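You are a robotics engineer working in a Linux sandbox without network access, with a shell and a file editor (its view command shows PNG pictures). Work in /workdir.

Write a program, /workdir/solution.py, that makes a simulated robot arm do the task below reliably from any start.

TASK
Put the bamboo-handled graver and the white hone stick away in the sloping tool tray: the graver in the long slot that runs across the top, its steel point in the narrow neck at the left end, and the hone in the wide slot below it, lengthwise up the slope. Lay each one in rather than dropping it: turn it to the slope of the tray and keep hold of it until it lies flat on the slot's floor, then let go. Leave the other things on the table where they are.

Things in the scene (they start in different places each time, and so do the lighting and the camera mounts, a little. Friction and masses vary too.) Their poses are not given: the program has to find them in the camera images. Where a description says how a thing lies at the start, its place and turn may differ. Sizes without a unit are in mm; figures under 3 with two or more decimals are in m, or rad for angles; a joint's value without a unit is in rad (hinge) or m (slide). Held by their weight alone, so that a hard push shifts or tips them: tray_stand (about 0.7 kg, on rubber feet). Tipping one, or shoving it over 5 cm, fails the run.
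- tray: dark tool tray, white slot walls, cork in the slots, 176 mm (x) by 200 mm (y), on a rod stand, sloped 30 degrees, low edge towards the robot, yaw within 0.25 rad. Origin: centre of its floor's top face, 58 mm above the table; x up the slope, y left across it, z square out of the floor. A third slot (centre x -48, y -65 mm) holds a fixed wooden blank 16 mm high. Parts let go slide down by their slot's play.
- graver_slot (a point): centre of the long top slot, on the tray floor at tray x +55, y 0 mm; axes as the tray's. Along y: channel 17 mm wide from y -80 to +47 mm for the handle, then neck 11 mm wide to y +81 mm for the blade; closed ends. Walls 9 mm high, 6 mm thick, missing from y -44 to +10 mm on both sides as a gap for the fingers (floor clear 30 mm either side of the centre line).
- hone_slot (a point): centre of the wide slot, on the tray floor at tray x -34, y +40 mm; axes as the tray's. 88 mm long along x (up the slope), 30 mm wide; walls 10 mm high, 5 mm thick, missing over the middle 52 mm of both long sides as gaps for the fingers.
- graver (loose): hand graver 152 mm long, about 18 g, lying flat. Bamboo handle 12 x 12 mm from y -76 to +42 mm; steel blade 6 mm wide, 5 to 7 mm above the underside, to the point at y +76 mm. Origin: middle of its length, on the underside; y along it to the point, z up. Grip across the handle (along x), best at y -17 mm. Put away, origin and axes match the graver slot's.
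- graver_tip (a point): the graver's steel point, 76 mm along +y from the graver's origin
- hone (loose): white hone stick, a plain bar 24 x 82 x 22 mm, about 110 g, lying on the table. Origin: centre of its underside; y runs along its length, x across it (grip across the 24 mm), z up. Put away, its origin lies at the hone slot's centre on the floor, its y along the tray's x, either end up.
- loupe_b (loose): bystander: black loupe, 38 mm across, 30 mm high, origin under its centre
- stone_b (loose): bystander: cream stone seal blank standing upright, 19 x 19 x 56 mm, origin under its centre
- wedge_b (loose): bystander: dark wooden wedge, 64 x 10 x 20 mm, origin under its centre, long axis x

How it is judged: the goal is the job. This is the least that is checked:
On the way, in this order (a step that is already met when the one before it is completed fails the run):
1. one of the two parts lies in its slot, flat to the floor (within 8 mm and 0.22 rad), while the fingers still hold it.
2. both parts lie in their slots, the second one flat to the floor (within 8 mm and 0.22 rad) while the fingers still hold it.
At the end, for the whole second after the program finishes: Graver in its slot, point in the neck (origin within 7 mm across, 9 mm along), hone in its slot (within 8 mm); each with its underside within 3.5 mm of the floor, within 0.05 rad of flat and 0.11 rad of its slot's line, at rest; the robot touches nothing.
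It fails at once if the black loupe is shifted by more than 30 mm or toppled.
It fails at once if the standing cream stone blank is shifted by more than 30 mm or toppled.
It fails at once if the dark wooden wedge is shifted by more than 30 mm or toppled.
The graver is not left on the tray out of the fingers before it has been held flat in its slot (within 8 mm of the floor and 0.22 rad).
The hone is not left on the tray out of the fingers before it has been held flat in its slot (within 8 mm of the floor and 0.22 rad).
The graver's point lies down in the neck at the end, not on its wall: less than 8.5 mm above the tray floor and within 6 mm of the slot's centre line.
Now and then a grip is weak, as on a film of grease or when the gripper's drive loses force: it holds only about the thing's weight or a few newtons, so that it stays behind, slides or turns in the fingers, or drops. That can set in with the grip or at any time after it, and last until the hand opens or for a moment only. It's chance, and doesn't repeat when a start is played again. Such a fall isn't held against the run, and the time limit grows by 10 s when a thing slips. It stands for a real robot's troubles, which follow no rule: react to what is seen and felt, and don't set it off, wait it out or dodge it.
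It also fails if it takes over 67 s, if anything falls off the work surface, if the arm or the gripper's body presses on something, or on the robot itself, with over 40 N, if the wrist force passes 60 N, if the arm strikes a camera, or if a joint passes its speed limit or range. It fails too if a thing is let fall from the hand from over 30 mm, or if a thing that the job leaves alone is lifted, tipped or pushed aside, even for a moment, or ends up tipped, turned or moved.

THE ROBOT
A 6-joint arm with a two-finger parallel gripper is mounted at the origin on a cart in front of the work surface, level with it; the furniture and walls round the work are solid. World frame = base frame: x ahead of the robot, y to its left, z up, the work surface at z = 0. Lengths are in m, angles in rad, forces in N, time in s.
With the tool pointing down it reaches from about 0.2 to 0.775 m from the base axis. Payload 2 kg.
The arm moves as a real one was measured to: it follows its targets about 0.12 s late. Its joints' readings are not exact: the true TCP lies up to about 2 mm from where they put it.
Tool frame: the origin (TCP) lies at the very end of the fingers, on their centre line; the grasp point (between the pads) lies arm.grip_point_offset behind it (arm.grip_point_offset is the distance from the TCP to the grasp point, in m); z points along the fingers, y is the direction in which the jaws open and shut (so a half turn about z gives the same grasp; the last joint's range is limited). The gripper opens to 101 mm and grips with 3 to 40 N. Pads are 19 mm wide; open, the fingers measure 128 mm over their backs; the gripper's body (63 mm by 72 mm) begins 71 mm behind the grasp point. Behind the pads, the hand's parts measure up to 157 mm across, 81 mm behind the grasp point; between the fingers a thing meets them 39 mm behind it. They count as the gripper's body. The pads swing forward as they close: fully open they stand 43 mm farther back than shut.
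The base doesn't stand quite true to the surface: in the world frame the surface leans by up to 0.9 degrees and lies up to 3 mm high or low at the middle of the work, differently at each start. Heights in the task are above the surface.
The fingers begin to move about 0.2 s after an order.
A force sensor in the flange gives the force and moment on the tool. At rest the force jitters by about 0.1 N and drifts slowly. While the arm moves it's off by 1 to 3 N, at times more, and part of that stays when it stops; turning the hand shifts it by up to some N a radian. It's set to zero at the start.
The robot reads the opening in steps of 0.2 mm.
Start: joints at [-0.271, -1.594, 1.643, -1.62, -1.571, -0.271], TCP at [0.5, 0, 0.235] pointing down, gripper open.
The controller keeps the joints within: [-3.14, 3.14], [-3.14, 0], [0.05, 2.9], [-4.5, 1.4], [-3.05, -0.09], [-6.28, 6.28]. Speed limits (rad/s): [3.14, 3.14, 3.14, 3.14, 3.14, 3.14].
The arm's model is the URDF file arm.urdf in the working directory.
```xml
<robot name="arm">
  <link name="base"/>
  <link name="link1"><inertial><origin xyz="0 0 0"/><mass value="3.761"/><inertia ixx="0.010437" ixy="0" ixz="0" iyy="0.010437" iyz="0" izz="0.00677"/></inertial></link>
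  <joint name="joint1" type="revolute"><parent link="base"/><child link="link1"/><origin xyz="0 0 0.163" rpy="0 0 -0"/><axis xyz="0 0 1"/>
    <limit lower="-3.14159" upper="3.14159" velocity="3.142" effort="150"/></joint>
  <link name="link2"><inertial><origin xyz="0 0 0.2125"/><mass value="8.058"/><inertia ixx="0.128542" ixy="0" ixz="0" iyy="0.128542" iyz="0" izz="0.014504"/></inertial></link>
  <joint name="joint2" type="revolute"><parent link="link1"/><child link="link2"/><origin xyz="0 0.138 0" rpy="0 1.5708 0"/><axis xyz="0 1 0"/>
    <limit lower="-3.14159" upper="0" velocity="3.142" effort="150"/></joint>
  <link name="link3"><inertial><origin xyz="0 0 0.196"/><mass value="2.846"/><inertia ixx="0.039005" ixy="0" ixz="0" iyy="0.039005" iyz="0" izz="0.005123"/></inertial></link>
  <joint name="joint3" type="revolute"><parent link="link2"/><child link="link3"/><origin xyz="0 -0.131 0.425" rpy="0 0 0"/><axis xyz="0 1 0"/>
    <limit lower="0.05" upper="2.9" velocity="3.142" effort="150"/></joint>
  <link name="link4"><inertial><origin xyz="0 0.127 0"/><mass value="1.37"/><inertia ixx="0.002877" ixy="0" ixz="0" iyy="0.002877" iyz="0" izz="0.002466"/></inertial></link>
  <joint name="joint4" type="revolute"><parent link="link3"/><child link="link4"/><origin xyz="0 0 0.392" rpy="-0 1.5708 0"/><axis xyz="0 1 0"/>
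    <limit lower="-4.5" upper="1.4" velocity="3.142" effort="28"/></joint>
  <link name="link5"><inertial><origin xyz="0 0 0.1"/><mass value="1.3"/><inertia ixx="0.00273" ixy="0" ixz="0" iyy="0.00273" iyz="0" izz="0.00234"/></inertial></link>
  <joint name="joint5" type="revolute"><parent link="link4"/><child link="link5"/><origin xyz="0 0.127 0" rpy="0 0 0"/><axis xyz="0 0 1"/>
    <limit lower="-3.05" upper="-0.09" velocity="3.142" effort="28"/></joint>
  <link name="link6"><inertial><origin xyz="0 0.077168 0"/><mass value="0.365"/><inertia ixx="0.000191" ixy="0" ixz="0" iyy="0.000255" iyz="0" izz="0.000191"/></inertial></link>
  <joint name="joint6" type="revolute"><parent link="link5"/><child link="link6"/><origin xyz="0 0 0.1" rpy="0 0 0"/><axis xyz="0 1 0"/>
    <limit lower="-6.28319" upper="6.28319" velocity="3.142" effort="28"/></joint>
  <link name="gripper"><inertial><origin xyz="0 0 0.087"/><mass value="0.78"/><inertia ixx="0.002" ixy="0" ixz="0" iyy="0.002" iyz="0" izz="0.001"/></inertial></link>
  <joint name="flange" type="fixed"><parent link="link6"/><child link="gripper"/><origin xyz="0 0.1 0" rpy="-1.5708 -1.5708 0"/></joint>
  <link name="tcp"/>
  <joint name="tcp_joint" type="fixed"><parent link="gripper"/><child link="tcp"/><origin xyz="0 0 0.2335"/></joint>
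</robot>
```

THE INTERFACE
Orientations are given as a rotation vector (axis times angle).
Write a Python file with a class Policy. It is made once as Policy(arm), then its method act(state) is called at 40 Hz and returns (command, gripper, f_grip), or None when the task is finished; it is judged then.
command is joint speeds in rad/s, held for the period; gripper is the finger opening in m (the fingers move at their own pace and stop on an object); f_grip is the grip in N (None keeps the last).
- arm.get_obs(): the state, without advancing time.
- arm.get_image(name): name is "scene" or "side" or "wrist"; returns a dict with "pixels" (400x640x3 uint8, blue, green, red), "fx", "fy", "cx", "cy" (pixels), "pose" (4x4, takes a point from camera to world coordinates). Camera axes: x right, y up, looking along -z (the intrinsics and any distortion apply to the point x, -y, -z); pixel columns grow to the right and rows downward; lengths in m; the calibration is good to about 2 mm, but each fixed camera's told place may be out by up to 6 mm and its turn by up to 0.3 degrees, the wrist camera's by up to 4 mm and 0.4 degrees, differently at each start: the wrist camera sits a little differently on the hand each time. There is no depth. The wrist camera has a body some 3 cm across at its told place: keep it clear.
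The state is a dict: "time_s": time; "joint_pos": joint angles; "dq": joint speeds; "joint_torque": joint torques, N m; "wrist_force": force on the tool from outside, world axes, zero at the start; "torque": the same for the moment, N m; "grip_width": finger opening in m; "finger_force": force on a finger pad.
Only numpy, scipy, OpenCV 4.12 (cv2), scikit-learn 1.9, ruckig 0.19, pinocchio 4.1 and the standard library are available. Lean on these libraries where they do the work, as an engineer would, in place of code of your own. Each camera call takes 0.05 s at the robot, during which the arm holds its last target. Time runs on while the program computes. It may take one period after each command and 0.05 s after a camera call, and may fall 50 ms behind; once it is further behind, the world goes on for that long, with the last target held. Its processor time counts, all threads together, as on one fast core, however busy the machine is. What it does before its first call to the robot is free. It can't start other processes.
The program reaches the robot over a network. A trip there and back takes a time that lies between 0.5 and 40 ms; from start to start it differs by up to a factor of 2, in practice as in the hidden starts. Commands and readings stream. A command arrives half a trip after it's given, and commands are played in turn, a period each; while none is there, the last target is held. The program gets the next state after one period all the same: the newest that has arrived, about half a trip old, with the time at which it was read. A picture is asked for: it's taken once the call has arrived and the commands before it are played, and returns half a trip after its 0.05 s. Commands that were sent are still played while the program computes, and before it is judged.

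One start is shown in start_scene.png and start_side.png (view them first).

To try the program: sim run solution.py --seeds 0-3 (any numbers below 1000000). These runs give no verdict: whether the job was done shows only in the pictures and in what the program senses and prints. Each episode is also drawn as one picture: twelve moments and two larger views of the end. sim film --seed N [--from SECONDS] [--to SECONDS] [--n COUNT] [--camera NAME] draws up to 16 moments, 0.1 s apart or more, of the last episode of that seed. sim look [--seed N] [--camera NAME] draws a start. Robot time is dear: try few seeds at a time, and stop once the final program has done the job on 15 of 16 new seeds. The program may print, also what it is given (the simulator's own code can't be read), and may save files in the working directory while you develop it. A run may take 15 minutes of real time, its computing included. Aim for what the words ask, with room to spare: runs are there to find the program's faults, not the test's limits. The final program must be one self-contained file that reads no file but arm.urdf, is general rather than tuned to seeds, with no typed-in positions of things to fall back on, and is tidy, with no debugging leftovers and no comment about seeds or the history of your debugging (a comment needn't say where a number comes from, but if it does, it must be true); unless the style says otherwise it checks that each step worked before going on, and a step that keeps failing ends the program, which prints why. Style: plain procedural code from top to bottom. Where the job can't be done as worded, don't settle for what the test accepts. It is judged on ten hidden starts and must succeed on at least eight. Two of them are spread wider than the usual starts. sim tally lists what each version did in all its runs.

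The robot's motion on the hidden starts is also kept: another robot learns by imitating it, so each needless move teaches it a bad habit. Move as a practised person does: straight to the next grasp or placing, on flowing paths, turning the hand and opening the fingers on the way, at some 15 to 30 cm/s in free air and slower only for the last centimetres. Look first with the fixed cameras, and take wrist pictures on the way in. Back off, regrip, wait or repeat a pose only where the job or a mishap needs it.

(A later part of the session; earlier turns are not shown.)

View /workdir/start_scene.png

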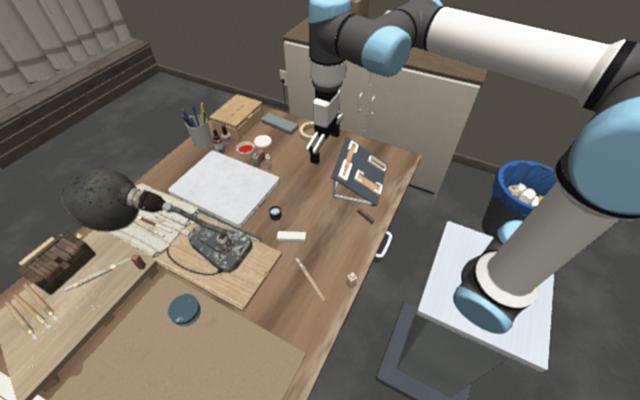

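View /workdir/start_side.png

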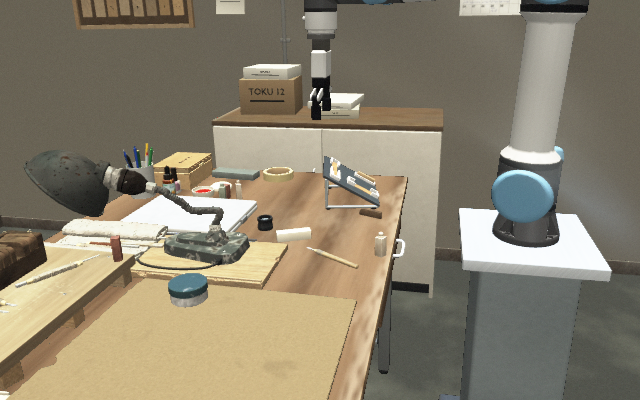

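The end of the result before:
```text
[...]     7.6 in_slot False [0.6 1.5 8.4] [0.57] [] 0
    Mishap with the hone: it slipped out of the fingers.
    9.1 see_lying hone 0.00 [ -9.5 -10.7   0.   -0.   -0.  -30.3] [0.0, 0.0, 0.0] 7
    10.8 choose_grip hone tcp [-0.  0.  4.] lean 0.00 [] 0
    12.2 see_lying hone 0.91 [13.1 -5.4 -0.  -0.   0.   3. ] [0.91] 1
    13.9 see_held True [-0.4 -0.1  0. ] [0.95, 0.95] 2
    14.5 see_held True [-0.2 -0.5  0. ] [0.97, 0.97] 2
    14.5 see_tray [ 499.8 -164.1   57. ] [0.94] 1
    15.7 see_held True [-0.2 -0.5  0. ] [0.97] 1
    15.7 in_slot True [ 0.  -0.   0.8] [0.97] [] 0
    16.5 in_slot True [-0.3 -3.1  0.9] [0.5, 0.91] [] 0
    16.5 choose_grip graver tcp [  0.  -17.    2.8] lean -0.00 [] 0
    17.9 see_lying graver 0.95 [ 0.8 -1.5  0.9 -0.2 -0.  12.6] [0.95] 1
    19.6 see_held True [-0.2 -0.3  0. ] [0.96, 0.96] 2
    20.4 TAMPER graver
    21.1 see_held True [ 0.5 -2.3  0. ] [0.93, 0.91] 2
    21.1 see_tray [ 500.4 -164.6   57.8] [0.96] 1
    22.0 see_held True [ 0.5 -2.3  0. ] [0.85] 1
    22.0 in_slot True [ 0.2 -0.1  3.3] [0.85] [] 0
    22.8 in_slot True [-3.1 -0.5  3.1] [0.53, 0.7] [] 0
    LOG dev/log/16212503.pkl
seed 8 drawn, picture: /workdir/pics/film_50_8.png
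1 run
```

```bash
cd /workdir && wc -l solution.py && sed -n 1,480p solution.py
```

```bash
cd /workdir && sed -n 481,1000p solution.py
```

```bash
cd /workdir && cat dev/go.sh dev/sum.sh dev/drop.sh dev/wrap.py dev/replay.py dev/show.py; ls -t dev/log | head -50
```

```text
1065 solution.py
"""Put the hone and the graver away in the sloping tool tray.

Things are found by matching contrast patterns in the pictures and then fitting
their outlines. The same fit, run on the open fingers, calibrates the wrist camera.
Hand motion is a sum of overlapping smooth strokes, so corners are rounded and
corrections are added without stopping. The job is the generator `put_away`, which
yields one command per control period.

Poses are 4x4 matrices in metres; shapes are written down in millimetres.
"""
from itertools import product
from types import SimpleNamespace

import cv2
import numpy as np
import pinocchio as pin

cv2.setNumThreads(1)

MM = 0.001
PERIOD = 0.025
SPEED = 0.19            # mean hand speed of a stroke in free air, m/s
TURN_SPEED = 1.3        # mean turning speed, rad/s
JOINT_SPEED = 2.8       # cap on commanded joint speeds, rad/s
TABLE_CLEARANCE = 0.07  # travel height, above the tallest bystander
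TRAY_CLEARANCE = 0.035
PICK_HEIGHT = 0.09      # where the straight way down to a part begins
LAY_HEIGHT = 0.065      # where the straight way down to a slot begins
TOUCH_HEIGHT = 0.003    # where the slow feeling for the slot's floor begins
CREEP_SPEED = 0.007
PAD_HALF_WIDTH = 0.0095
ELBOW_ROOM = 0.008      # clearance wanted between the hand and other things at a grip
TRIES = 4


class Mishap(Exception):
    """A step went wrong; the part is looked for and taken up again."""


class Lost(Mishap):
    """The part is not where it was thought to be."""


class GiveUp(Exception):
    """The job cannot go on."""


# ---------------------------------------------------------------- geometry

def pose(place=(0, 0, 0), turn=(0, 0, 0)):
    matrix = np.eye(4)
    matrix[:3, :3] = pin.exp3(np.array(turn, float))
    matrix[:3, 3] = place
    return matrix


def inverse(matrix):
    return np.linalg.inv(matrix)


def apply(matrix, points):
    return points @ matrix[:3, :3].T + matrix[:3, 3]


def raised(matrix, height, plane):
    """A pose moved away from a plane."""
    return pose(plane[:3, 2] * height) @ matrix


def grid(xs, ys, zs):
    return np.stack(np.meshgrid(xs, ys, zs), -1).reshape(-1, 3).astype(float)


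def span(half, step):
    count = round(half / step)
    return np.arange(-count, count + 1) * step


def rectangle(x, y):
    return [(x, -y), (x, y), (-x, y), (-x, -y), (x, -y)]


def ring(radius, height):
    angles = np.arange(16) * np.pi / 8
    return np.stack([radius * np.cos(angles), radius * np.sin(angles), np.full(16, height)], 1)


def tip_setback(opening):
    """How far the swinging fingertips stand behind the TCP."""
    link, offset = 0.055, 0.003
    return np.sqrt(link**2 - offset**2) - np.sqrt(link**2 - (opening / 2 + offset)**2)


# ---------------------------------------------------------------- shapes

# Weights of blue, green and red that pick out the change of colour across an edge.
BLUE, GREEN, RED = (1, 0, 0), (0, 1, 0), (0, 0, 1)
GREYER, ANY_CHANGE = (1, 0, -1), (0, 0, 0)


def edge(start, end, outward, tint, step=4, facing=(-1, 1)):
    """Points along an edge. A row holds the point, the edge's direction, the direction in
    which its `tint` falls, the range of cosines between that and the line of sight in
    which the edge shows, and the tint."""
    start, end = np.array(start, float), np.array(end, float)
    length = np.linalg.norm(end - start)
    count = max(1, round(length / step))
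    share = 0.5 + ((np.arange(count) + 0.5) / count - 0.5) * max(1 - 2 / length, 0.5)
    rest = np.r_[(end - start) / length, np.divide(outward, np.linalg.norm(outward)), facing, tint]
    return np.hstack([(start + np.outer(share, end - start)) * MM, np.tile(rest, (count, 1))])


def flat_edges(corners, height, tint, step=4, facing=(-1, 1)):
    """Edges of a level outline, with more of the tint on the left."""
    return np.vstack([edge((*a, height), (*b, height), (b[1] - a[1], a[0] - b[0], 0), tint, step, facing)
                      for a, b in zip(corners, corners[1:])])


def wall_edges(corners, height):
    """Outer edges of a white wall, corners anticlockwise. A face seen at
    a grazing angle is left out, as its top and its foot blur together."""
    return np.vstack([flat_edges(corners, z, RED, facing=facing)
                      for z, facing in ((height, (-1, 0.03)), (height, (0.3, 1)), (0, (0.3, 1)))])


def pattern(tint, contrast, pairs):
    """Pairs of points; the first has more of the tint than the second, by `contrast` in its logarithm."""
    return SimpleNamespace(tint=np.float32(tint), contrast=contrast, pairs=np.array(pairs, float) * MM)


SIDES = (-1, 1)

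OPEN_HAND = SimpleNamespace(
    width_noise=0.01,
    edges=np.vstack([
        edge(*np.multiply(line, (1, s, 1)), GREEN, 2) for s in SIDES for line in (
            ((9.5, 50.4, -43), (-9.5, 50.4, -43), (0, 1, 0)),
            ((-9.5, 50.4, -43), (-9.5, 50.4, -57), (0, 1, 0)),
            ((9.3, 53, -43.2), (9.5, 62, -43.1), (0, 0, -1)),
            ((8.35, 63.85, -46), (8.1, 64.1, -70), (0, -1, 0)),
            ((8.9, 69.3, -86.6), (12.9, 27.1, -98.5), (0, 0, 1)),
            ((12.9, 27.1, -98.5), (13.5, 31.4, -111.2), (0, -1, 0)))]))

TRAY = SimpleNamespace(
    name="tray", width_noise=0.01,
    edges=np.vstack([
        wall_edges([(69.5, 10), (69.5, 87), (40.5, 87), (40.5, 10)], 9),
        wall_edges([(40.5, -44), (40.5, -86), (69.5, -86), (69.5, -44)], 9),
        wall_edges([(-8, 20), (15, 20), (15, 60), (-8, 60)], 10),
        wall_edges([(-60, 60), (-83, 60), (-83, 20), (-60, 20)], 10),
        wall_edges([(-82, -79), (-14, -79), (-14, -51), (-82, -51)], 7),
        flat_edges([(-55, 25), (-13, 25)], 0.8, RED), flat_edges([(-13, 55), (-55, 55)], 0.8, RED),
        flat_edges([(46.5, 6), (46.5, -40)], 0.8, RED), flat_edges([(63.5, -40), (63.5, 6)], 0.8, RED),
        flat_edges(rectangle(88, 100)[::-1], -0.8, RED, 7, (0.03, 1))]),
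    pattern=pattern(
        RED, 0.5,
        [((55 + 8 * s, y, 9), (55 + 25 * s, y, 0)) for s in SIDES for y in (-70, -50, 20, 45, 75)]
        + [((55, 80 * s, 9), (55, 96 * s, 0)) for s in SIDES]
        + [((x, 40 + 10 * s, 4), (x, 40 + 31 * s, 0)) for s in SIDES for x in (-70, -45, -20, 5)]
        + [((8, y, 9), (26, y, 0)) for y in (28, 52)]
        + [((x, -58, 10), (x, -38, 0)) for x in (-70, -25)]
        + [((-20, y, 10), (0, y, 0)) for y in (-58, -72)]),
    hue=pattern(GREYER, 0.3, [((x, 5, 0), (x, 40, 0)) for x in (-45, -25)] + [((28, -17, 0), (55, -17, 0))]))
TRAY_ON_TABLE = pose((0, 0, 0.058), (0, -np.pi / 6, 0))
TRAY_HALF_SIZE = np.array([88, 100]) * MM

# For a part: `grip_y` is where along it the pads close, `gap` the stretch that the slot's
# walls leave free for them, and `tip_height` how far above its underside the fingertips end.
HONE = SimpleNamespace(
    name="hone", width_noise=1, symmetric=True,
    width=24 * MM, height=22 * MM, box=grid((-12, 12), (-41, 41), (0, 22)) * MM,
    slot=pose(np.array([-34, 40, 0]) * MM, (0, 0, -np.pi / 2)), play=np.array([3, 3]) * MM,
    grip_y=0, gap=(-26 * MM, 26 * MM), tip_height=6 * MM, opening=38 * MM, force=18,
    grip_range=30 * MM, pitch_noise=0.04,
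    edges=np.vstack([  # the silhouette only, as the creases fade in some light
        flat_edges(rectangle(11.6, 40.6), 22, ANY_CHANGE, 3, (-1, 0.06)),
        flat_edges(rectangle(12, 40.6), 0.5, ANY_CHANGE, 3, (0.06, 1))]),
    pattern=pattern(
        BLUE, 0.5,
        [((7 * s, y, 22), (18 * s, y, 22)) for s in SIDES for y in (-34, -17, 0, 17, 34)]
        + [((x, 36 * s, 22), (x, 47 * s, 22)) for s in SIDES for x in (-6, 0, 6)]),
    hue=pattern(GREYER, 0.15, [((0, y, 22), (22 * s, y, 0)) for s in SIDES for y in (-25, 25)]))

GRAVER = SimpleNamespace(
    name="graver", width_noise=1, symmetric=False,
    width=12 * MM, height=12 * MM, box=grid((-6, 6), (-76, 76), (0, 12)) * MM,
    slot=pose(np.array([55, 0.5, 0]) * MM), play=np.array([2.5, 4.5]) * MM,
    grip_y=-17 * MM, gap=(-44 * MM, 10 * MM), tip_height=3.5 * MM, opening=24 * MM, force=14,
    grip_range=48 * MM, pitch_noise=0.07,
    edges=np.vstack([
        flat_edges([(2.8, -72), (3.7, -55), (4.3, -30), (5, 19)], 6, ANY_CHANGE, 6),
        flat_edges([(-4.7, 19), (-5.1, -30), (-5.5, -72)], 6, ANY_CHANGE, 6),
        flat_edges([(2, 51), (2, 56), (3.4, 62), (3.4, 68), (-0.2, 75.5),
                    (-2.1, 71), (-2.1, 62), (-1, 56), (-1, 51)], 6, ANY_CHANGE, 2),
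        flat_edges([(-4, -75.3), (1.5, -75.3)], 9.5, ANY_CHANGE, 1),
        flat_edges([(-3, 21.6), (3, 21.6)], 11, GREYER, 1.2),
        flat_edges([(3.5, 42.3), (-2.5, 42.3)], 10.3, GREYER, 1.2),
        flat_edges([(-1.5, 50.2), (2.5, 50.2)], 8.3, GREYER, 1)]),
    pattern=pattern(
        BLUE, 0.22,
        [((0, y, 7), (10 * s, y, 6)) for s in SIDES for y in (-68, -50, -30, -10, 10, 30, 45, 62, 68)]
        + [((0, -71, 6), (0, -82, 6)), ((0, -66, 6), (0, -88, 6))]
        + [((0, 69, 6), (0, 81, 6)), ((0, 63, 6), (0, 87, 6))]
        + [((0, 66, 6), (0, -66, 8)), ((0, 61, 6), (0, -55, 8)), ((0, 64, 6), (0, 5, 10))]),
    hue=pattern(GREYER, 0.12, [((0.5, y, 7), (0, -y, 9)) for y in (27, 35, 58, 62, 66)]))

PARTS = (HONE, GRAVER)

# `body` is the outline of a bystander's top; `turns` are the turns its patterns are tried in.
BYSTANDERS = (
    SimpleNamespace(
        name="loupe", body=ring(19, 30) * MM, turns=span(1.2, 0.8),
        patterns=(
            pattern(RED, 0.8, [((28 * s, 0, z), (16 * s, 0, z)) for s in SIDES for z in (6, 14, 22)]),
            pattern(BLUE, 0.8, [((5 * s, 0, 28), (17 * s, 0, 24)) for s in SIDES]))),
    SimpleNamespace(
        name="stone", body=ring(13.5, 56) * MM, turns=span(1.2, 0.8),
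        patterns=(
            pattern(GREYER, 0.14, [((3 * s, 0, z), (19 * s, 0, z)) for s in SIDES for z in (4, 16, 28, 40)]),
            pattern(BLUE, 0.3, [((3 * s, 0, z), (19 * s, 0, z)) for s in SIDES for z in (46, 55)]))),
    SimpleNamespace(
        name="wedge", body=grid(span(32, 8), (-5, 5), (20,)) * MM, turns=span(1.5, 0.25),
        patterns=(
            pattern(RED, 0.35, [((x, 18 * s, 8), (x, 0, 8)) for s in SIDES for x in (-24, -8, 8, 24)]
                    + [((44 * s, 0, 8), (24 * s, 0, 8)) for s in SIDES]),)))


def ways_round(part):
    return (0, np.pi) if part.symmetric else (0,)


def lengthwise(edges):
    return np.abs(edges[:, 4]) > 0.7


def showing(edges, eye):
    sight = eye - edges[:, :3]
    facing = (sight * edges[:, 6:9]).sum(1) / np.linalg.norm(sight, axis=1)
    return (edges[:, 9] <= facing) & (facing <= edges[:, 10])


def outline(part, eye):
    """A pattern that answers to any change of colour across the edges seen from `eye`."""
    edges = part.edges[showing(part.edges, eye)]
    along = lengthwise(edges)
    edges = np.vstack([edges[along][::3], edges[~along]])
    across = 1.3 * MM * edges[:, 6:9]
    return pattern(ANY_CHANGE, 0.25, np.stack([edges[:, :3] - across, edges[:, :3] + across], 1) / MM)


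# ---------------------------------------------------------------- vision

def pixel(picture, local):
    """Pixel of points given in camera coordinates."""
    depth = np.maximum(-local[..., 2], 1e-3)
    return np.stack([picture["cx"] + picture["fx"] * local[..., 0] / depth,
                     picture["cy"] - picture["fy"] * local[..., 1] / depth], -1)


def project(picture, points):
    return pixel(picture, apply(inverse(picture["pose"]), points))


def sample(image, pixels, outside=0.0):
    return cv2.remap(image, pixels.astype(np.float32), None, cv2.INTER_LINEAR,
                     borderMode=cv2.BORDER_CONSTANT, borderValue=(outside,) * 3)


def prepare(picture):
    picture["smooth"] = cv2.GaussianBlur(picture["pixels"].astype(np.float32), (0, 0), 0.7)
    picture["light"] = cv2.log(picture["smooth"] + 10)
    picture["hidden"] = np.zeros(picture["pixels"].shape[:2], np.uint8)
    return picture


def hide(picture, points):
    """Mark what lies behind the hull of these points as unseen."""
    hull = cv2.convexHull(np.clip(project(picture, points), -5000, 5000).astype(np.int32))
    cv2.fillConvexPoly(picture["hidden"], hull, 255)
    cv2.polylines(picture["hidden"], [hull], True, 255, 3)


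def hide_hand(picture, opening):
    half, back = opening / 2 / MM, tip_setback(opening) / MM
    finger = grid((-10, 10), (half, half + 14), (-back, -back - 31))
    links = np.vstack([grid((-10, 12), (half + 1, half + 28), (-back - 33, -back - 50)),
                       grid((-10, 13), (4, 34), (-115,))])
    body = grid((-18, 18), (-33, 33), (-97, -140))
    for shape, side in product((finger, links, body), SIDES):
        hide(picture, apply(picture["hand"], shape * (1, side, 1) * MM))


def tinted(picture, tint):
    """The picture's logarithm in one tint, blank where it is hidden."""
    light = cv2.transform(picture["light"], tint[None]) if tint.any() else picture["light"].copy()
    light[picture["hidden"] > 0] = np.nan
    return light


def pattern_scores(picture, wanted, frames, shifts):
    """How well a pattern fits (at best 1) in every frame moved by every shift."""
    light = tinted(picture, wanted.tint)
    camera = inverse(picture["pose"])
    moves = (shifts @ camera[:3, :3].T).astype(np.float32)[:, None]
    scores = np.empty((len(frames), len(shifts)))
    for row, frame in zip(scores, frames):
        points = apply(camera @ frame, wanted.pairs.reshape(-1, 3)).astype(np.float32)
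        seen = sample(light, pixel(picture, moves + points), np.nan)
        steps = seen[:, ::2] - seen[:, 1::2]
        if not wanted.tint.any():
            steps = np.sqrt(np.einsum("ijk,ijk->ij", steps, steps))
        steps = np.clip(steps / wanted.contrast, -1, 1)
        unseen = np.isnan(steps)
        steps[unseen] = 0
        row[:] = steps.sum(1) / np.maximum((~unseen).sum(1), 0.6 * len(wanted.pairs))
    return scores


def match(picture, wanted, frames, shifts):
    """The best (score, pose) of a pattern. Where neighbouring poses score alike, their middle is taken."""
    scores = pattern_scores(picture, wanted, frames, shifts)
    frame, shift = np.unravel_index(scores.argmax(), scores.shape)
    best = pose(shifts[shift]) @ frames[frame]
    alike = np.argwhere(scores >= scores.max() - 0.03)
    offsets = [np.zeros(6)]
    for frame, shift in alike[::1 + len(alike) // 100]:
        offset = inverse(best) @ pose(shifts[shift]) @ frames[frame]
        turn = pin.log3(offset[:3, :3])
        if np.linalg.norm(offset[:3, 3]) < 0.02 and np.linalg.norm(turn) < 0.3:
            offsets.append(np.r_[offset[:3, 3], turn])
    middle = np.mean(offsets, axis=0)
    return scores.max(), best @ pose(middle[:3], middle[3:])


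def match_near(picture, thing, guess, reach, step, turns):
    """Match a thing within `reach` of a guess in its own xy plane, by brightness and then by hue."""
    shifts = grid(span(reach, step), span(reach, step), (0,)) @ guess[:3, :3].T
    score, place = match(picture, thing.pattern, [guess @ pose(turn=(0, 0, turn)) for turn in turns], shifts)
    return 0.7 * score + 0.3 * match(picture, thing.hue, [place], np.zeros((1, 3)))[0], place


def match_outline(picture, part, frames, shifts):
    """The pose in which the part's outline lies best on changes of colour."""
    eye = (inverse(frames[len(frames) // 2]) @ picture["pose"])[:3, 3]
    return match(picture, outline(part, eye), frames, shifts)[1]


def measure_edges(picture, thing, place, reach):
    """Seek each visible edge point within `reach` pixels across its edge.
    Returns the rows of the edges found, their pixels and normals, and the rows sought."""
    edges, camera = thing.edges, inverse(picture["pose"]) @ place
    at, along, out = (pixel(picture, apply(camera, edges[:, :3] + 1e-4 * nudge))
                      for nudge in (0, edges[:, 3:6], edges[:, 6:9]))
    normal = (along - at)[:, ::-1] * (1, -1)
    normal *= (np.sign(((out - at) * normal).sum(1)) / np.linalg.norm(normal, axis=1))[:, None]
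    visible = showing(edges, inverse(camera)[:3, 3]) & (sample(picture["hidden"], at[None], 255)[0] == 0)
    offsets = span(reach + 1.5, 0.5)
    profile = sample(picture["smooth"], at[:, None] + offsets[:, None] * normal[:, None], np.nan)
    slope = np.nan_to_num(profile[:, :-4] - profile[:, 4:]) / 2
    tints = edges[:, None, 11:]
    slope = np.where(tints.any(2), (slope * tints).sum(2), 0.6 * np.linalg.norm(slope, axis=2))
    before, middle, after, offsets = slope[:, :-2], slope[:, 1:-1], slope[:, 2:], offsets[3:-3]
    peaks = np.where((middle >= before) & (middle > after) & (middle > 2.5), middle, 0)
    best = (np.sqrt(peaks) * np.exp(-0.5 * (offsets / reach)**2)).argmax(1)
    rows = np.flatnonzero(visible & peaks.any(1))
    a, b, c = (values[rows, best[rows]] for values in (before, middle, after))
    distance = offsets[best[rows]] + 0.25 * (a - c) / (a - 2 * b + c)
    return rows, at[rows] + distance[:, None] * normal[rows], normal[rows], np.flatnonzero(visible)


def fit(picture, thing, guess, spread, reaches=(7, 5, 3, 2, 2)):
    """Fit the thing's edges to the picture. `spread` is the doubt in the guess along and
    about its axes. Returns the share of edges that agree (the worse of those that run
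    along and across) and the pose. A thing's apparent width varies with the light,
    so that is a seventh unknown, in pixels."""
    stiffness = 1 / np.square([*spread, thing.width_noise])
    camera = inverse(picture["pose"]) @ guess
    along = lengthwise(thing.edges)
    change = np.zeros(7)

    def misfit(x):
        points = apply(camera @ pose(x[:3], x[3:6]), thing.edges[rows, :3])
        return ((pixel(picture, points) - pixels) * normals).sum(1) + x[6] * along[rows]

    for reach in reaches:
        rows, pixels, normals, sought = measure_edges(
            picture, thing, guess @ pose(change[:3], change[3:6]), reach)
        error = misfit(change)
        jacobian = np.stack([(misfit(change + 1e-5 * axis) - error) / 1e-5 for axis in np.eye(7)], 1)
        weight = np.ones(len(error))
        for _ in range(5):
            weighted = jacobian.T * weight
            step = -np.linalg.solve(weighted @ jacobian + np.diag(stiffness),
                                    weighted @ error + stiffness * change)
            weight = 1 / (1 + (3 * (error + jacobian @ step) / reach)**2)**2
        change += step
    agreement = np.exp(-(misfit(change) / 1.5)**2)
    share = min(agreement[group[rows]].sum() / max(group[sought].sum(), 6)
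                for group in (along, ~along))
    return share, guess @ pose(change[:3], change[3:6])


def best_of(results):
    return max(results, key=lambda result: result[0])


def confirm(pictures, thing, candidates):
    """The candidate that the two best cameras agree on most, as (score, pose).
    Each camera may shift it a little; the last, at the wrist, is trusted most."""
    results = [(0, None)]
    for candidate in candidates:
        views = [match_near(picture, thing, candidate, 0.01, 0.002, span(0.05, 0.05))
                 for picture in pictures]
        scores = [view[0] for view in views]
        place = views[-1][1] if scores[-1] > max(scores) - 0.15 else best_of(views)[1]
        results.append((np.mean(sorted(scores)[-2:]), place))
    return best_of(results)


def work_area(step):
    """Points of the table within the arm's reach."""
    points = grid(np.arange(0.26, 0.72, step), np.arange(-0.5, 0.5, step), (0,))
    return points[np.linalg.norm(points, axis=1) < 0.76]


def find_tray(pictures):
    frames = [pose(turn=(0, 0, yaw)) @ TRAY_ON_TABLE for yaw in span(0.36, 0.12)]
    candidates = [match(picture, TRAY.pattern, frames, work_area(0.009))[1] for picture in pictures]
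    score, tray = confirm(pictures, TRAY, candidates)
    if score < 0.5:
        raise GiveUp("the tray is not to be seen")
    return tray


def plane_height(plane, points):
    return plane[2, 3] - (points[..., :2] - plane[:2, 3]) @ plane[:2, 2] / plane[2, 2]


def onto_plane(plane, place):
    """The pose laid flat on a plane."""
    local = inverse(plane) @ place
    return plane @ pose((*local[:2, 3], 0), (0, 0, np.arctan2(local[1, 0], local[0, 0])))


def over_tray(tray, points, margin):
    """Which points lie within the tray's outline seen from above, and its height there."""
    heights = plane_height(tray, points)
    local = apply(inverse(tray), np.concatenate([points[..., :2], heights[..., None]], -1))
    return (np.abs(local[..., :2]) < TRAY_HALF_SIZE + margin).all(-1), heights


def table_under(tray):
    """The table's plane, as the tray on its stand shows it."""
    return tray @ inverse(TRAY_ON_TABLE)


def candidates_on(plane, places, pictures, part):
    """Each camera's best pose of a part lying on a plane with its origin at one of `places`."""
    turns = np.arange(0, np.pi if part.symmetric else 2 * np.pi, 0.1)
    frames = [pose(-plane[:3, 3]) @ plane @ pose(turn=(0, 0, turn)) for turn in turns]
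    tops = places + plane[:3, 2] * part.pattern.pairs[0, 0, 2]
    candidates = []
    for picture in pictures:
        distance = np.linalg.norm(picture["pose"][:3, 3] - places.mean(0))
        size = int(1.5 * part.width * picture["fx"] / distance) + 4
        ridges = cv2.morphologyEx(picture["light"][..., 0], cv2.MORPH_TOPHAT, np.ones((size, size), np.uint8))
        ridges[picture["hidden"] > 0] = 0
        bright = sample(ridges, project(picture, tops)[None])[0] > 0.6 * part.pattern.contrast
        if bright.any():
            candidates.append(match(picture, part.pattern, frames, places[bright])[1])
    if not part.symmetric:
        candidates += [place @ pose(turn=(0, 0, np.pi)) for place in candidates]
    return candidates


def table_view(pictures, tray):
    """The pictures with the tray and its stand masked, and the places on the table beside it."""
    corners = apply(tray, grid(*np.outer(TRAY_HALF_SIZE + 0.008, SIDES), (0,)))
    pictures = [dict(picture, hidden=picture["hidden"].copy()) for picture in pictures]
    for picture in pictures:
```

```text
        hide(picture, np.vstack([corners, corners * (1, 1, 0)]))
    places = work_area(0.005)
    places[:, 2] = plane_height(table_under(tray), places)
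    return pictures, places[~over_tray(tray, places, 0)[0]]


def find_on_table(pictures, part, tray):
    pictures, places = table_view(pictures, tray)
    return confirm(pictures, part, candidates_on(table_under(tray), places, pictures, part))


def find_bystanders(pictures, tray, part_places):
    """Top outlines of the loose things that the hand must keep clear of."""
    pictures, places = table_view(pictures, tray)
    for picture, (part, place) in product(pictures, zip(PARTS, part_places)):
        hide(picture, apply(place, part.box * 1.1))
    around = cv2.medianBlur(pictures[0]["pixels"], 31)
    wood = cv2.erode(np.uint8(around[..., 2] > 1.25 * around[..., 0]), np.ones((7, 7), np.uint8))
    places = places[sample(wood, project(pictures[0], places)[None])[0] > 0]
    bodies = []
    for thing in BYSTANDERS:
        frames = [pose(turn=(0, 0, turn)) for turn in thing.turns]
        scores = [np.mean([pattern_scores(picture, wanted, frames, places) for wanted in thing.patterns], 0)
                  for picture in pictures]
        total = sum(score.max(0) for score in scores)
        near = np.linalg.norm(places - places[total.argmax()], axis=1) < 0.012
        middle = places[near & (total > total.max() - 0.15)].mean(0)
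        frame = frames[sum(scores)[:, total.argmax()].argmax()]
        bodies.append(apply(pose(middle) @ frame, thing.body))
        places = places[np.linalg.norm(places - middle, axis=1) > 0.04]
    return np.vstack(bodies)


def find_on_tray(pictures, before, part, tray):
    """Look for a part on the tray's floor or walls. These hide it well,
    so the search is made in what has changed since the pictures `before`."""
    changes = []
    for new, old in zip(pictures, before):
        change = np.log(np.maximum(np.abs(new["smooth"] - old["smooth"]).max(2, keepdims=True), 20))
        changes.append(dict(new, light=change + new["light"] - new["light"][..., :1]))
    xs, ys = (span(half, 0.004) for half in TRAY_HALF_SIZE)
    candidates = [place for height in (0, 0.008)
                  for place in candidates_on(tray, apply(tray, grid(xs, ys, (height,))), changes, part)]
    return confirm(changes, part, candidates)


# ---------------------------------------------------------------- arm
# A hand pose is planned as six coordinates: place, tilt about x and y, and yaw.

DOWN = pose(turn=(np.pi, 0, 0))


def hand_pose(coords):
    return pose(coords[:3], (coords[3], coords[4], 0)) @ pose(turn=(0, 0, coords[5])) @ DOWN


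def hand_coords(hand, near_yaw):
    """Coordinates of a hand pose, with the yaw nearest `near_yaw` that the last joint allows."""
    axis = np.cross((0, 0, 1), -hand[:3, 2])
    tilt = axis / np.sinc(np.arccos(np.clip(-hand[2, 2], -1, 1)) / np.pi)
    level = pose(turn=-tilt) @ hand
    yaws = np.arctan2(level[1, 0], level[0, 0]) + 2 * np.pi * np.arange(-1, 2)
    yaws = yaws[np.abs(yaws) < 5]
    return np.r_[hand[:3, 3], tilt[:2], yaws[np.abs(yaws - near_yaw).argmin()]]


def forward(bot, joints):
    pin.framesForwardKinematics(bot.model, bot.data, joints)
    return bot.data.oMf[bot.tcp].homogeneous


def solve_joints(bot, hand):
    joints = bot.joints
    for _ in range(3):
        now = forward(bot, joints)
        error = np.r_[hand[:3, 3] - now[:3, 3], pin.log3(hand[:3, :3] @ now[:3, :3].T)]
        jacobian = pin.computeFrameJacobian(bot.model, bot.data, joints, bot.tcp, pin.LOCAL_WORLD_ALIGNED)
        joints = joints + np.linalg.solve(jacobian, error)
    if np.any(joints < bot.model.lowerPositionLimit) or np.any(joints > bot.model.upperPositionLimit):
        raise GiveUp("the goal is out of reach")
    return joints


def hand_now(bot):
    return forward(bot, bot.state["joint_pos"])


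def planned(bot, time=np.inf):
    """The commanded coordinates at a time; by default, once all strokes have ended."""
    coords = bot.origin.copy()
    for start, duration, change, arc in bot.strokes:
        share = 0.5 - 0.5 * np.cos(np.pi * np.clip((time - start) / duration, 0, 1))
        coords += share * change
        coords[2] += 4 * share * (1 - share) * arc
    return coords


def stroke(bot, hand, duration, arc=0):
    """Add a stroke that starts now and makes the motion end at `hand`."""
    end = planned(bot)
    bot.strokes.append((bot.clock, duration, hand_coords(hand, end[5]) - end, arc))


def halt(bot):
    bot.origin, bot.strokes = planned(bot, bot.clock), []


def stay(bot):
    """Hold the hand where it is, giving up the lead that the command has on it."""
    bot.origin, bot.strokes = hand_coords(hand_now(bot), planned(bot, bot.clock)[5]), []


def tick(bot):
    """Send one command, and watch the wrist and the fingers."""
    bot.clock += PERIOD
    speeds = (solve_joints(bot, hand_pose(planned(bot, bot.clock))) - bot.joints) / PERIOD
    speeds /= max(1, np.abs(speeds).max() / JOINT_SPEED)
    bot.joints = bot.joints + speeds * PERIOD
    yield speeds, bot.opening, bot.force
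    bot.forces.append(bot.state["wrist_force"])
    if bot.part and bot.state["grip_width"] < bot.part.width - 0.005:
        raise Mishap("it slipped out of the fingers")


def wait(bot, duration):
    for _ in range(round(duration / PERIOD)):
        yield from tick(bot)


def wrist_force(bot, periods=2):
    return np.mean(bot.forces[-periods:], axis=0)


def push_back(bot, zero):
    """The force against the fingertips, counted from the reading `zero`."""
    return (zero - wrist_force(bot)) @ hand_now(bot)[:3, 2]


def wait_for_touch(bot, duration, limit):
    """Let the motion run; stop it and return True if the hand is pushed back."""
    zero = wrist_force(bot, 6)
    for _ in range(round(duration / PERIOD)):
        yield from tick(bot)
        if push_back(bot, zero) > limit:
            stay(bot)
            yield from tick(bot)
            return True
    return False


def creep(bot, depth, plane):
    """Go on slowly towards a plane until something is felt; returns whether it was."""
    zero = wrist_force(bot, 4)
    step = -plane[:3, 2] * CREEP_SPEED * PERIOD
    for _ in range(round(depth / CREEP_SPEED / PERIOD)):
        bot.origin[:3] += step
        yield from tick(bot)
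        if push_back(bot, zero) > 2.5:
            stay(bot)
            yield from tick(bot)
            return True
    return False


def arc_height(bot, start, end):
    """How far a straight move must be arched to clear the tray and the things on the table."""
    points = np.vstack([grid((-10, 10), (-35, 35), (0,)), grid((-13, 13), (-55, 55), (-35,))]) * MM
    if bot.part:
        points = np.vstack([points, apply(bot.held, bot.part.box)])
    arc = 0
    for share in np.linspace(0.1, 0.9, 9):
        places = apply(hand_pose(start + share * (end - start)), points)
        inside, heights = over_tray(bot.tray, places, 0.015)
        floor = np.where(inside, heights + TRAY_CLEARANCE, TABLE_CLEARANCE)
        arc = max(arc, (floor - places[:, 2]).max() / (4 * share * (1 - share)))
    return min(arc, 0.12)


def travel(bot, hand):
    """Start a move through free air; returns its duration."""
    start = planned(bot)
    end = hand_coords(hand, start[5])
    arc = arc_height(bot, start, end)
    length = np.hypot(np.linalg.norm(end[:3] - start[:3]), 2 * arc)
    duration = max(length / SPEED, np.linalg.norm(end[3:] - start[3:]) / TURN_SPEED, 0.6)
    stroke(bot, hand, duration, arc)
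    return duration


def withdraw(bot, height, plane):
    """Move straight away from a plane, until far enough for the next stroke to set in."""
    stroke(bot, raised(hand_pose(planned(bot)), height, plane), 0.75)
    yield from wait(bot, 0.5)


def turn_to(bot, *hands):
    """The total yaw of going through these hand poses."""
    yaws = [planned(bot)[5]]
    for hand in hands:
        yaws.append(hand_coords(hand, yaws[-1])[5])
    return np.abs(np.diff(yaws)).sum()


# ---------------------------------------------------------------- looking

def calibrate_wrist(bot, picture):
    """The open fingers show how the wrist camera really sits on the hand."""
    hand = hand_now(bot)
    share, seen = fit(picture, OPEN_HAND, hand, [0.003] * 3 + [0.004] * 3, (18, 12, 8, 4, 3, 2))
    if share < 0.5:
        raise GiveUp("the fingers are not where the wrist camera should see them")
    bot.told_mount = inverse(hand) @ picture["pose"]
    bot.mount = inverse(seen) @ picture["pose"]


def wrist_picture(bot):
    picture = prepare(bot.arm.get_image("wrist"))
    if bot.mount is None:
        calibrate_wrist(bot, picture)
    picture["hand"] = picture["pose"] @ inverse(bot.told_mount)
    picture["pose"] = picture["hand"] @ bot.mount
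    hide_hand(picture, bot.state["grip_width"])
    return picture


def all_pictures(bot):
    return [prepare(bot.arm.get_image(name)) for name in ("scene", "side")] + [wrist_picture(bot)]


def see_tray(bot, picture):
    """Refine the tray's pose; returns whether it showed well enough."""
    for part in bot.stowed:
        hide(picture, apply(bot.tray @ part.slot, part.box * 1.1))
    share, tray = fit(picture, TRAY, bot.tray, [0.003] * 3 + [0.003, 0.003, 0.01])
    if share < 0.75:
        guess = match_near(picture, TRAY, bot.tray, 0.018, 0.003, span(0.09, 0.03))[1]
        share, tray = best_of([(share, tray), fit(picture, TRAY, guess, [0.005] * 3 + [0.01, 0.01, 0.04])])
    if share > 0.55:
        bot.tray = tray
    return share > 0.55


def pitch_between(first, second):
    return np.arcsin(np.clip(first[:3, 2] @ second[:3, 1], -1, 1))


def slight(part, first, second, leeway=1):
    """Whether two poses of a held part differ by no more than noise might make them."""
    return (np.linalg.norm(first[:3, 3] - second[:3, 3]) < 0.0045 * leeway
            and abs(pitch_between(first, second)) < part.pitch_noise * leeway)


def see_lying(picture, part, guess):
    """Refine the pose of a part at rest, as (share, pose). It is taken to lie
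    flat on the plane of the guess unless a tilted pose fits clearly better."""
    turns = span(0.15, 0.0375)
    near = match_near(picture, part, guess, 0.018, 0.002, turns)[1]
    share, place = fit(picture, part, near, [0.004, 0.004, 0.0015, 0.002, 0.002, 0.05])
    if share > 0.6:
        return share, place
    results = [(share + 0.15, place)]
    for pitch, height in product(span(0.14, 0.14), (0, 0.007)):
        frames = [guess @ pose((0, 0, height), (0, 0, turn)) @ pose(turn=(pitch, 0, 0)) for turn in turns]
        shifts = grid(span(0.012, 0.0015), span(0.018, 0.0015), (0,)) @ guess[:3, :3].T
        near = match_outline(picture, part, frames, shifts)
        results.append(fit(picture, part, near, [0.004, 0.004, 0.004, 0.06, 0.002, 0.05]))
    best = best_of(results)
    return (share, place) if best is results[0] else best


def see_held(bot, picture, seated=False):
    """Update the part's pose in the hand; returns whether it was made out. Between the pads it
    can only slide and pitch. A pitch too small to tell from noise is passed over, and so is any
    small change once the part is `seated`, where the slot's walls confuse its outline."""
    part, expected = bot.part, picture["hand"] @ bot.held
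    loose, firm = [0.001, 0.004, 0.003, 0.04, 1e-4, 0.01], [0.001, 0.003, 0.002, 0.002, 1e-4, 0.01]
    share, seen = fit(picture, part, expected, loose)
    if share < 0.55 or not (seated or share > 0.72 and slight(part, expected, seen)):
        pivot = pose((0, part.grip_y, part.height / 2))
        shifts = grid((0,), span(0.03, 0.0015), np.arange(-0.012, 0.005, 0.002)) @ expected[:3, :3].T
        others = [(share + (0.1 if slight(part, expected, seen) else -0.05), seen)]
        for pitch in span(0.9, 0.1):
            frame = expected @ pivot @ pose(turn=(pitch, 0, 0)) @ inverse(pivot)
            score, place = fit(picture, part, match_outline(picture, part, [frame], shifts), loose)
            others.append((score - min(abs(pitch_between(expected, place)), 0.1), place))
        share, seen = fit(picture, part, best_of(others)[1], loose)
    if seated and slight(part, expected, seen, 1.7):
        seen = expected
    elif slight(part, expected, seen):
        seen = fit(picture, part, expected, firm)[1]
    change = inverse(expected) @ seen
    bot.held = bot.held @ pose((0, *change[1:3, 3]), (pitch_between(expected, seen), 0, 0))
    hide(picture, apply(seen, part.box))
    return share > 0.5


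def check_grip(bot, picture):
    if not see_held(bot, picture):
        raise Mishap("it cannot be made out between the fingers")
    if abs(pitch_between(bot.first_held, bot.held)) > bot.part.pitch_noise:
        raise Mishap("it has turned in the fingers")
    if not can_lay(bot.part, bot.held):
        raise Mishap("it does not sit well in the fingers")


def in_slot(bot, part, place):
    """Whether a part in this pose lies between the walls of its slot and on the floor."""
    ends = apply(inverse(bot.tray @ part.slot) @ place, grid((0,), part.box[[0, -1], 1], (0,)))
    across, along, height = np.abs(ends[:, 0]).max(), abs(ends[:, 1].mean()), ends[:, 2].max()
    return across < part.play[0] + 0.002 and along < part.play[1] + 0.0035 and height < 0.0045


# ---------------------------------------------------------------- grips
# A grip is the part's pose in the hand.

def grip(part, turn, shift=0, lean=0):
    """A grip one way round, shifted along the part and with the hand leaning along it.
    Unturned, the camera is over the part's +y end, so that the graver's point stays in view."""
    tips = (0, part.grip_y + shift, part.tip_height + PAD_HALF_WIDTH * abs(np.sin(lean)))
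    hand = pose(tips, (lean, 0, 0)) @ pose(turn=(0, 0, np.pi / 2 + turn)) @ DOWN
    return inverse(hand @ pose((0, 0, tip_setback(part.width))))


def can_lay(part, held):
    """Whether a grip is deep enough and keeps the pads off the slot's floor and walls."""
    back = -tip_setback(part.width)
    pads = apply(inverse(held), grid((-PAD_HALF_WIDTH, PAD_HALF_WIDTH), (0,), (back, back - 0.007)))
    tips = pads[::2, 2]
    return (part.gap[0] + 0.002 < pads[:, 1].min() and pads[:, 1].max() < part.gap[1] - 0.002
            and tips.min() > 0.0005 and tips.mean() < part.height - 0.003 and -held[2, 2] > np.cos(0.4))


def clearance(part, held, obstacles):
    """Distance from the opened fingers, knuckles and body to points given in the part's frame."""
    half, back = part.opening / 2, tip_setback(part.opening)
    boxes = np.array([(0.010, half + 0.014, -back), (0.0135, half + 0.029, -back - 0.036), (0.032, 0.036, -0.086)])
    points = apply(held, obstacles)
    points[:, :2] = np.abs(points[:, :2])
    beyond = points[:, None] - boxes
    return (np.linalg.norm(np.maximum(beyond, 0), axis=2) + np.minimum(beyond.max(2), 0)).min(initial=1)


def laying_pose(bot, part, held, after=()):
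    """The hand pose that puts the part in its slot with the least turning."""
    hands = [bot.tray @ part.slot @ pose(turn=(0, 0, turn)) @ inverse(held) for turn in ways_round(part)]
    return min(hands, key=lambda hand: turn_to(bot, *after, hand))


def choose_grip(bot, part, place):
    """The way round that needs the least turning, shifted and leant no more than it takes
    to keep clear of other things. A grip that cannot lay the part is the last resort."""
    def turning(turn):
        hand = place @ inverse(grip(part, turn))
        return turn_to(bot, hand, laying_pose(bot, part, grip(part, turn), [hand]))

    turn = min(ways_round(part), key=turning)
    tops = [bot.bystanders, apply(bot.tray, TRAY.edges[::2, :3])]
    tops += [apply(bot.places[other.name], other.edges[:, :3]) for other in PARTS if other is not part]
    tops = apply(inverse(place), np.vstack(tops))
    tops = tops[(tops[:, 2] > 0.003) & (np.linalg.norm(tops[:, :2], axis=1) < 0.13)]
    obstacles = np.vstack([tops * (1, 1, level) for level in np.linspace(0.2, 1, 5)])

    options = []
    for shift, lean in product(span(part.grip_range, 0.006), span(0.3, 0.15)):
        held = grip(part, turn, shift, lean)
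        room = clearance(part, held, obstacles)
        cost = 5 * max(ELBOW_ROOM - room, 0) + 0.3 * abs(shift) + 0.02 * abs(lean)
        options.append((cost + (0 if can_lay(part, held) else 0.04), room, held))
    _, room, held = min(options, key=lambda option: option[0])
    if room < -0.003:
        raise GiveUp(f"there is no room for the fingers beside the {part.name}")
    return held


# ---------------------------------------------------------------- the job

def pick(bot, part):
    """Take up the part, correcting the aim from a picture on the way down."""
    place = bot.places[part.name]
    held = choose_grip(bot, part, place)
    bot.opening = part.opening
    yield from wait(bot, travel(bot, raised(place @ inverse(held), PICK_HEIGHT, place)) - 0.3)
    stroke(bot, place @ inverse(held), 1.15)
    yield from wait(bot, 0.3)

    share, place = see_lying(wrist_picture(bot), part, place)
    if share < 0.4:
        raise Lost("it is not where it was seen")
    bot.places[part.name] = place
    hand = place @ inverse(held)
    stroke(bot, hand, 0.45)
    if (yield from wait_for_touch(bot, 0.8, 7)):
        if (inverse(hand_now(bot)) @ hand)[2, 3] > part.height / 2:
            raise Mishap("the fingers met something on the way down")
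        stroke(bot, raised(hand_now(bot), 0.004, place), 0.2)

    yield from close_fingers(bot, part, place)
    bot.part = part
    bot.held = bot.first_held = inverse(hand_pose(planned(bot))) @ place


def close_fingers(bot, part, place):
    """Grip the part. The fingertips swing forward, so the hand gives way if they touch down."""
    bot.opening, bot.force = 0, part.force
    zero, gave_way = wrist_force(bot, 4), False
    for _ in range(round(1.0 / PERIOD)):
        yield from tick(bot)
        slack = bot.state["grip_width"] - part.width
        if slack < -0.005:
            raise Mishap("the fingers closed on nothing")
        if slack < 0 and bot.state["finger_force"] > 0.6 * part.force:
            return
        if slack > 0.001 and not gave_way and push_back(bot, zero) > 5:
            stroke(bot, raised(hand_pose(planned(bot)), 0.003, place), 0.1)
            gave_way = True
    raise Mishap("the grip did not take hold")


def carry(bot, part):
    """Lift the part and bring it over its slot."""
    yield from withdraw(bot, PICK_HEIGHT, bot.places[part.name])
    check_grip(bot, wrist_picture(bot))
    hand = laying_pose(bot, part, bot.held)
    yield from wait(bot, travel(bot, raised(hand, LAY_HEIGHT, bot.tray)) - 0.25)
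    stroke(bot, raised(hand, TOUCH_HEIGHT, bot.tray), 1.05)
    yield from wait(bot, 0.25)


def lay(bot, part):
    """Lower the part until it is felt and seen to lie on the floor of its slot."""
    for again in (False, True):
        if again:
            hand = laying_pose(bot, part, bot.held)
            yield from withdraw(bot, 0.025, bot.tray)
            stroke(bot, raised(hand, TOUCH_HEIGHT, bot.tray), 0.75)
        picture = wrist_picture(bot)
        check_grip(bot, picture)
        if not see_tray(bot, picture):
            raise GiveUp("the tray is not where it was seen")
        hand = laying_pose(bot, part, bot.held)
        stroke(bot, raised(hand, TOUCH_HEIGHT, bot.tray), 0.45)
        touched = yield from wait_for_touch(bot, 0.7, 6)
        if not touched:
            touched = yield from creep(bot, 0.009, bot.tray)
        picture = wrist_picture(bot)
        if touched and see_held(bot, picture, seated=True) and in_slot(bot, part, picture["hand"] @ bot.held):
            return
    raise Mishap("it does not go into its slot")


def release(bot, part):
    """Let go, and see on the way out that the part has stayed in its slot."""
    place = bot.places[part.name] = hand_now(bot) @ bot.held
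    bot.part, bot.opening = None, part.opening
    yield from wait(bot, 0.3)
    yield from withdraw(bot, LAY_HEIGHT, bot.tray)
    picture = wrist_picture(bot)
    spread = [0.002, 0.003, 0.0005, 0.002, 0.002, 0.02]
    share, place = best_of([fit(picture, part, pose(-slide * bot.tray[:3, 0]) @ place, spread)
                            for slide in (0, 0.003)])
    if share < 0.3 or not in_slot(bot, part, place):
        raise Mishap("it did not stay in its slot")


def set_down(bot, part):
    """Put a badly held part back where it lay at first. The grip is eased
    so that the table can push the part straight between the pads."""
    def difference(held):
        return np.linalg.norm((inverse(held) - inverse(bot.held)) * (0.03, 0.03, 0.03, 1))

    place = bot.places[part.name] = bot.first_places[part.name]
    held = min((grip(part, *way) for way in product(ways_round(part), span(part.grip_range, 0.006), span(0.45, 0.15))),
               key=difference)
    hand = raised(place @ inverse(held), 0.001, place)
    if np.linalg.norm(hand[:2, 3] - planned(bot)[:2]) > 0.03:
        yield from withdraw(bot, 0.05, place)
        yield from wait(bot, travel(bot, raised(hand, PICK_HEIGHT + 0.03, place)) - 0.2)
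    stroke(bot, hand, 1.5)
    yield from wait(bot, 0.6)
    bot.force = 6
    yield from wait_for_touch(bot, 1.0, 18)


def free_hand(bot, part):
    """After a mishap: stop, put down what is held, open the fingers and rise to look."""
    halt(bot)
    if bot.part and bot.state["finger_force"] > 0.3:
        try:
            yield from tick(bot)
            yield from set_down(bot, part)
        except Mishap:
            halt(bot)
    bot.part, bot.opening = None, part.opening
    yield from wait(bot, 0.35)
    hand = hand_pose(planned(bot))
    plane = bot.tray if over_tray(bot.tray, hand[:3, 3], 0)[0] else table_under(bot.tray)
    lift = PICK_HEIGHT - (inverse(plane) @ hand)[2, 3]
    if lift > 0.01:
        stroke(bot, raised(hand, lift, plane), 0.7)
        yield from wait(bot, 0.7)


def find_again(bot, part, lost):
    """Where the part has got to. If it does not show from here, the hand goes back
    to its first pose, where it hides little and the first pictures can be compared."""
    if not lost:
        pictures = all_pictures(bot)
        share, place = see_lying(pictures[-1], part, bot.places[part.name])
        if share > 0.65:
            return place
        score, place = find_on_table(pictures, part, bot.tray)
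        if score > 0.85:
            return place
    bot.opening = bot.first_opening
    yield from wait(bot, travel(bot, bot.first_hand) + 0.35)
    pictures = all_pictures(bot)
    score, place = find_on_table(pictures, part, bot.tray)
    if score < 0.85:
        score, place = best_of([(score, place), find_on_tray(pictures, bot.first_pictures, part, bot.tray)])
    if score < 0.6:
```

```text
#!/bin/bash
cd /workdir; cat solution.py dev/wrap.py $2 > dev/run.py; sim run dev/run.py --seeds $1 | tee dev/last.txt
grep -E '^seed .*: |LOG' dev/last.txt >> dev/index.txt
grep -E '^seed .*: |peaks|Mishap|Giving|Trace|Error|in_slot|LOG|TAMPER' dev/last.txt | grep -v drawn | sed -E 's/.*wrist_N.: /    N /; s/\[\] 0//' | awk '/^seed/{printf "\n%s\n",$0;next}{gsub(/^ +/,"");gsub(/in_slot /,"");printf "%s; ",$0}'; echo; grep choose_grip dev/last.txt | grep -vE 'tcp \[ *-?0\. +(-17|-?0)\. '
#!/bin/bash
# seed  hone-condition graver-condition ticks
cat > /workdir/dev/tamper.py <<X
TS=dict(done=set(),n=0,t0=None)
def tamper(b,st,r):
    if b.part is None: TS['t0']=None
    elif TS['t0'] is None: TS['t0']=b.clock
    if b.part and b.part.name not in TS['done']:
        t=b.clock-TS['t0'];L=inverse(b.tray@b.part.slot)@hand_now(b)@b.held;d=np.linalg.norm(L[:2,3]);h=L[2,3]
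        if dict(hone=lambda:$2,graver=lambda:$3)[b.part.name]():
            TS['done'].add(b.part.name);TS['n']=${4:-6};TS['w']=b.part.width+${5:-0.008};print(f"{st['time_s']:.1f} TAMPER",b.part.name)
    if TS['n']>0: TS['n']-=1;return r[0],TS['w'],r[2]
    return r
X
cd /workdir; dev/go.sh $1 dev/tamper.py | cut -c1-140

# ---- dev logging
import pickle,time,traceback
np.set_printoptions(precision=1,suppress=True,linewidth=170)
LOG=dict(pics=[],ticks=[],ev=[])
def vec(T): return np.r_[T[:3,3],pin.log3(T[:3,:3])]*1000
_P=Policy;_fit=fit;_prep=prepare;B=[None]
def prepare(p):
    b=B[0];p['t']=b.state['time_s'];p['width']=b.state['grip_width'];p['told']=p['pose'].copy();p['held']=b.held;p['part']=b.part.name if b.part else None;p['fits']=[]
    LOG['pics'].append(p);return _prep(p)
def fit(p,th,g,*a,**k):
    r=_fit(p,th,g,*a,**k);n=getattr(th,'name','hand');p['fits'].append((n,g,r[1],r[0]))
    if VERBOSE: print(f"{p['t']:.2f} fit {n} {r[0]:.2f} d",vec(inverse(g)@r[1]),'at',r[1][:3,3]*1000)
    return r
class Policy(_P):
    def act(s,st):
        B[0]=b=s.bot;t=time.process_time()
        try: r=_P.act(s,st)
        except Exception: traceback.print_exc(file=__import__('sys').stdout);r=None
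        r=tamper(b,st,r) if r is not None else r
        LOG['ticks'].append((st,b.joints.copy(),b.opening,time.process_time()-t,b.part.name if b.part else None))
        if r is None:
            for p in LOG['pics']: p.pop('smooth',None);p.pop('light',None)
            LOG.update(mount=getattr(b,'mount',None),tray=getattr(b,'tray',None))
            f=f'dev/log/{int(time.time()*1e3)%10**8}.pkl';pickle.dump(LOG,open(f,'wb'));print('LOG',f)
        return r
VERBOSE=True
def tamper(b,st,r): return r
VERBOSE=False
def _wrapf(name,fmt):
    f=globals()[name]
    def g(*a,**k):
        n=len(LOG['pics'][-1]['fits']);r=f(*a,**k);print(f"{B[0].state['time_s']:.1f} {name}",fmt(a,r),[round(float(x[3]),2) for x in LOG['pics'][-1]['fits'][n:]][:3],len(LOG['pics'][-1]['fits'])-n);return r
    globals()[name]=g
_wrapf('see_lying',lambda a,r:f"{a[1].name} {r[0]:.2f} {vec(inverse(a[2])@r[1])}")
_wrapf('see_held',lambda a,r:f"{r} {vec(inverse(min([grip(a[0].part,t) for t in ways_round(a[0].part)],key=lambda g:abs(g-a[0].held).sum()))@a[0].held)[1:4]}")
_wrapf('see_tray',lambda a,r:f"{a[0].tray[:3,3]*1000}")
_wrapf('in_slot',lambda a,r:f"{r} {(inverse(a[0].tray@a[1].slot)@a[2])[:3,3]*1000} {[round(float(x[3]),2) for x in LOG['pics'][-1]['fits']][:3]}")
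_wrapf('find_on_table',lambda a,r:f"{a[1].name} {r[0]:.2f}")
_wrapf('find_on_tray',lambda a,r:f"{r[0]:.2f}")
_wrapf('choose_grip',lambda a,r:f"{a[1].name} tcp {inverse(r)[:3,3]*1000} lean {inverse(r)[1,2]:.2f}")
import sys,pickle,glob,time;sys.path.insert(0,'.')
from solution import *
np.set_printoptions(precision=1,suppress=True,linewidth=200,floatmode='fixed')
def vec(T): return np.r_[T[:3,3],pin.log3(T[:3,:3])]*1000
N=sys.argv[1]
for f in sorted(glob.glob('dev/log/*')):
    L=pickle.load(open(f,'rb'));o=f[8:16];th=dict(hone=HONE,graver=GRAVER)[N]
    P=[p for p in L['pics'][3:] if p['fits'] and p['fits'][0][0]==N][:5]
    if len(P)<5 or [p['part'] for p in P]!=[None,N,N,N,None]:continue
    for p in P:prepare(p);hide_hand(p,p['width'])
    G=onto_plane(table_under(L['tray']),P[0]['fits'][0][2]);s,Y=see_lying(P[0],th,G);o+=f' lying {s:.2f} {vec(inverse(G)@Y)[1:3]}'
    b=SimpleNamespace(part=th,held=P[1]['held'],tray=L['tray']);H=b.held
    for k in(1,2,3):
        p=P[k];h=p['hidden'].copy();s,l=fit(p,th,p['hand']@b.held,[1e-3,.004,.003,.04,1e-4,.01]);o+=f' | {s:.2f} {vec(inverse(p["hand"]@b.held)@l)[1:4]}'
        if len(sys.argv)>2 and k<3:
            for off in (pose((0,.012,.004),(.2,0,0)),pose((0,-.007,0)),pose((0,0,.002),(-.3,0,0))):
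                p['hidden']=h.copy();b2=SimpleNamespace(part=th,held=b.held@off);ok=see_held(b2,p);o+=f" {'' if ok else 'X'}{vec(inverse(b.held)@b2.held)[1:4].round().astype(int)}"
        p['hidden']=h;see_held(b,p,k==3)
    pl=P[3]['hand']@b.held;o+=f" seat {(inverse(b.tray@th.slot)@pl)[:3,3]*1000}"
    s,X=best_of([fit(P[4],th,pose(-sl*b.tray[:3,0])@pl,[0.002, 0.003, 0.0005, 0.002, 0.002, 0.02]) for sl in(0,.003)]);print(o,f'out {s:.2f}',(inverse(b.tray@th.slot)@X)[:3,3]*1000)
import sys,pickle,glob,os;sys.path.insert(0,'.')
from solution import *
f=sys.argv[1] if len(sys.argv)>1 and sys.argv[1]!='-' else max(glob.glob('dev/log/*'),key=os.path.getmtime)
L=pickle.load(open(f,'rb'));O=[]
sel=[int(a) for a in sys.argv[2:]] or range(2,len(L['pics']))
for k in sel:
    p=L['pics'][k];F=1.5;im=cv2.resize(p['pixels'],None,fx=F,fy=F,interpolation=cv2.INTER_CUBIC)
    cv2.drawContours(im,cv2.findContours(cv2.resize(p['hidden'],None,fx=F,fy=F),cv2.RETR_LIST,cv2.CHAIN_APPROX_NONE)[0],-1,(0,120,0))
    for n,g,X,s in p['fits']:
        th=dict(hone=HONE,graver=GRAVER,tray=TRAY,hand=OPEN_HAND)[n]
        for u in project(p,apply(X,th.edges[:,:3])):cv2.circle(im,tuple(np.round((u+.5)*F-.5).astype(int)),1,(0,0,255),-1)
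    cv2.putText(im,f"{k} t={p['t']:.2f}",(170,20),0,.6,(0,255,255),2);O.append(im[:,160:800])
while len(O)%3:O.append(O[0]*0)
cv2.imwrite('dev/z.png',np.vstack([np.hstack(O[k:k+3]) for k in range(0,len(O),3)]))
16212503.pkl
16187362.pkl
15942536.pkl
15938534.pkl
15934694.pkl
15933121.pkl
15924356.pkl
15921948.pkl
15921784.pkl
15920718.pkl
15909974.pkl
15909749.pkl
15526713.pkl
15384560.pkl
15381703.pkl
15381608.pkl
15381235.pkl
15373938.pkl
15371782.pkl
15370611.pkl
15370535.pkl
```

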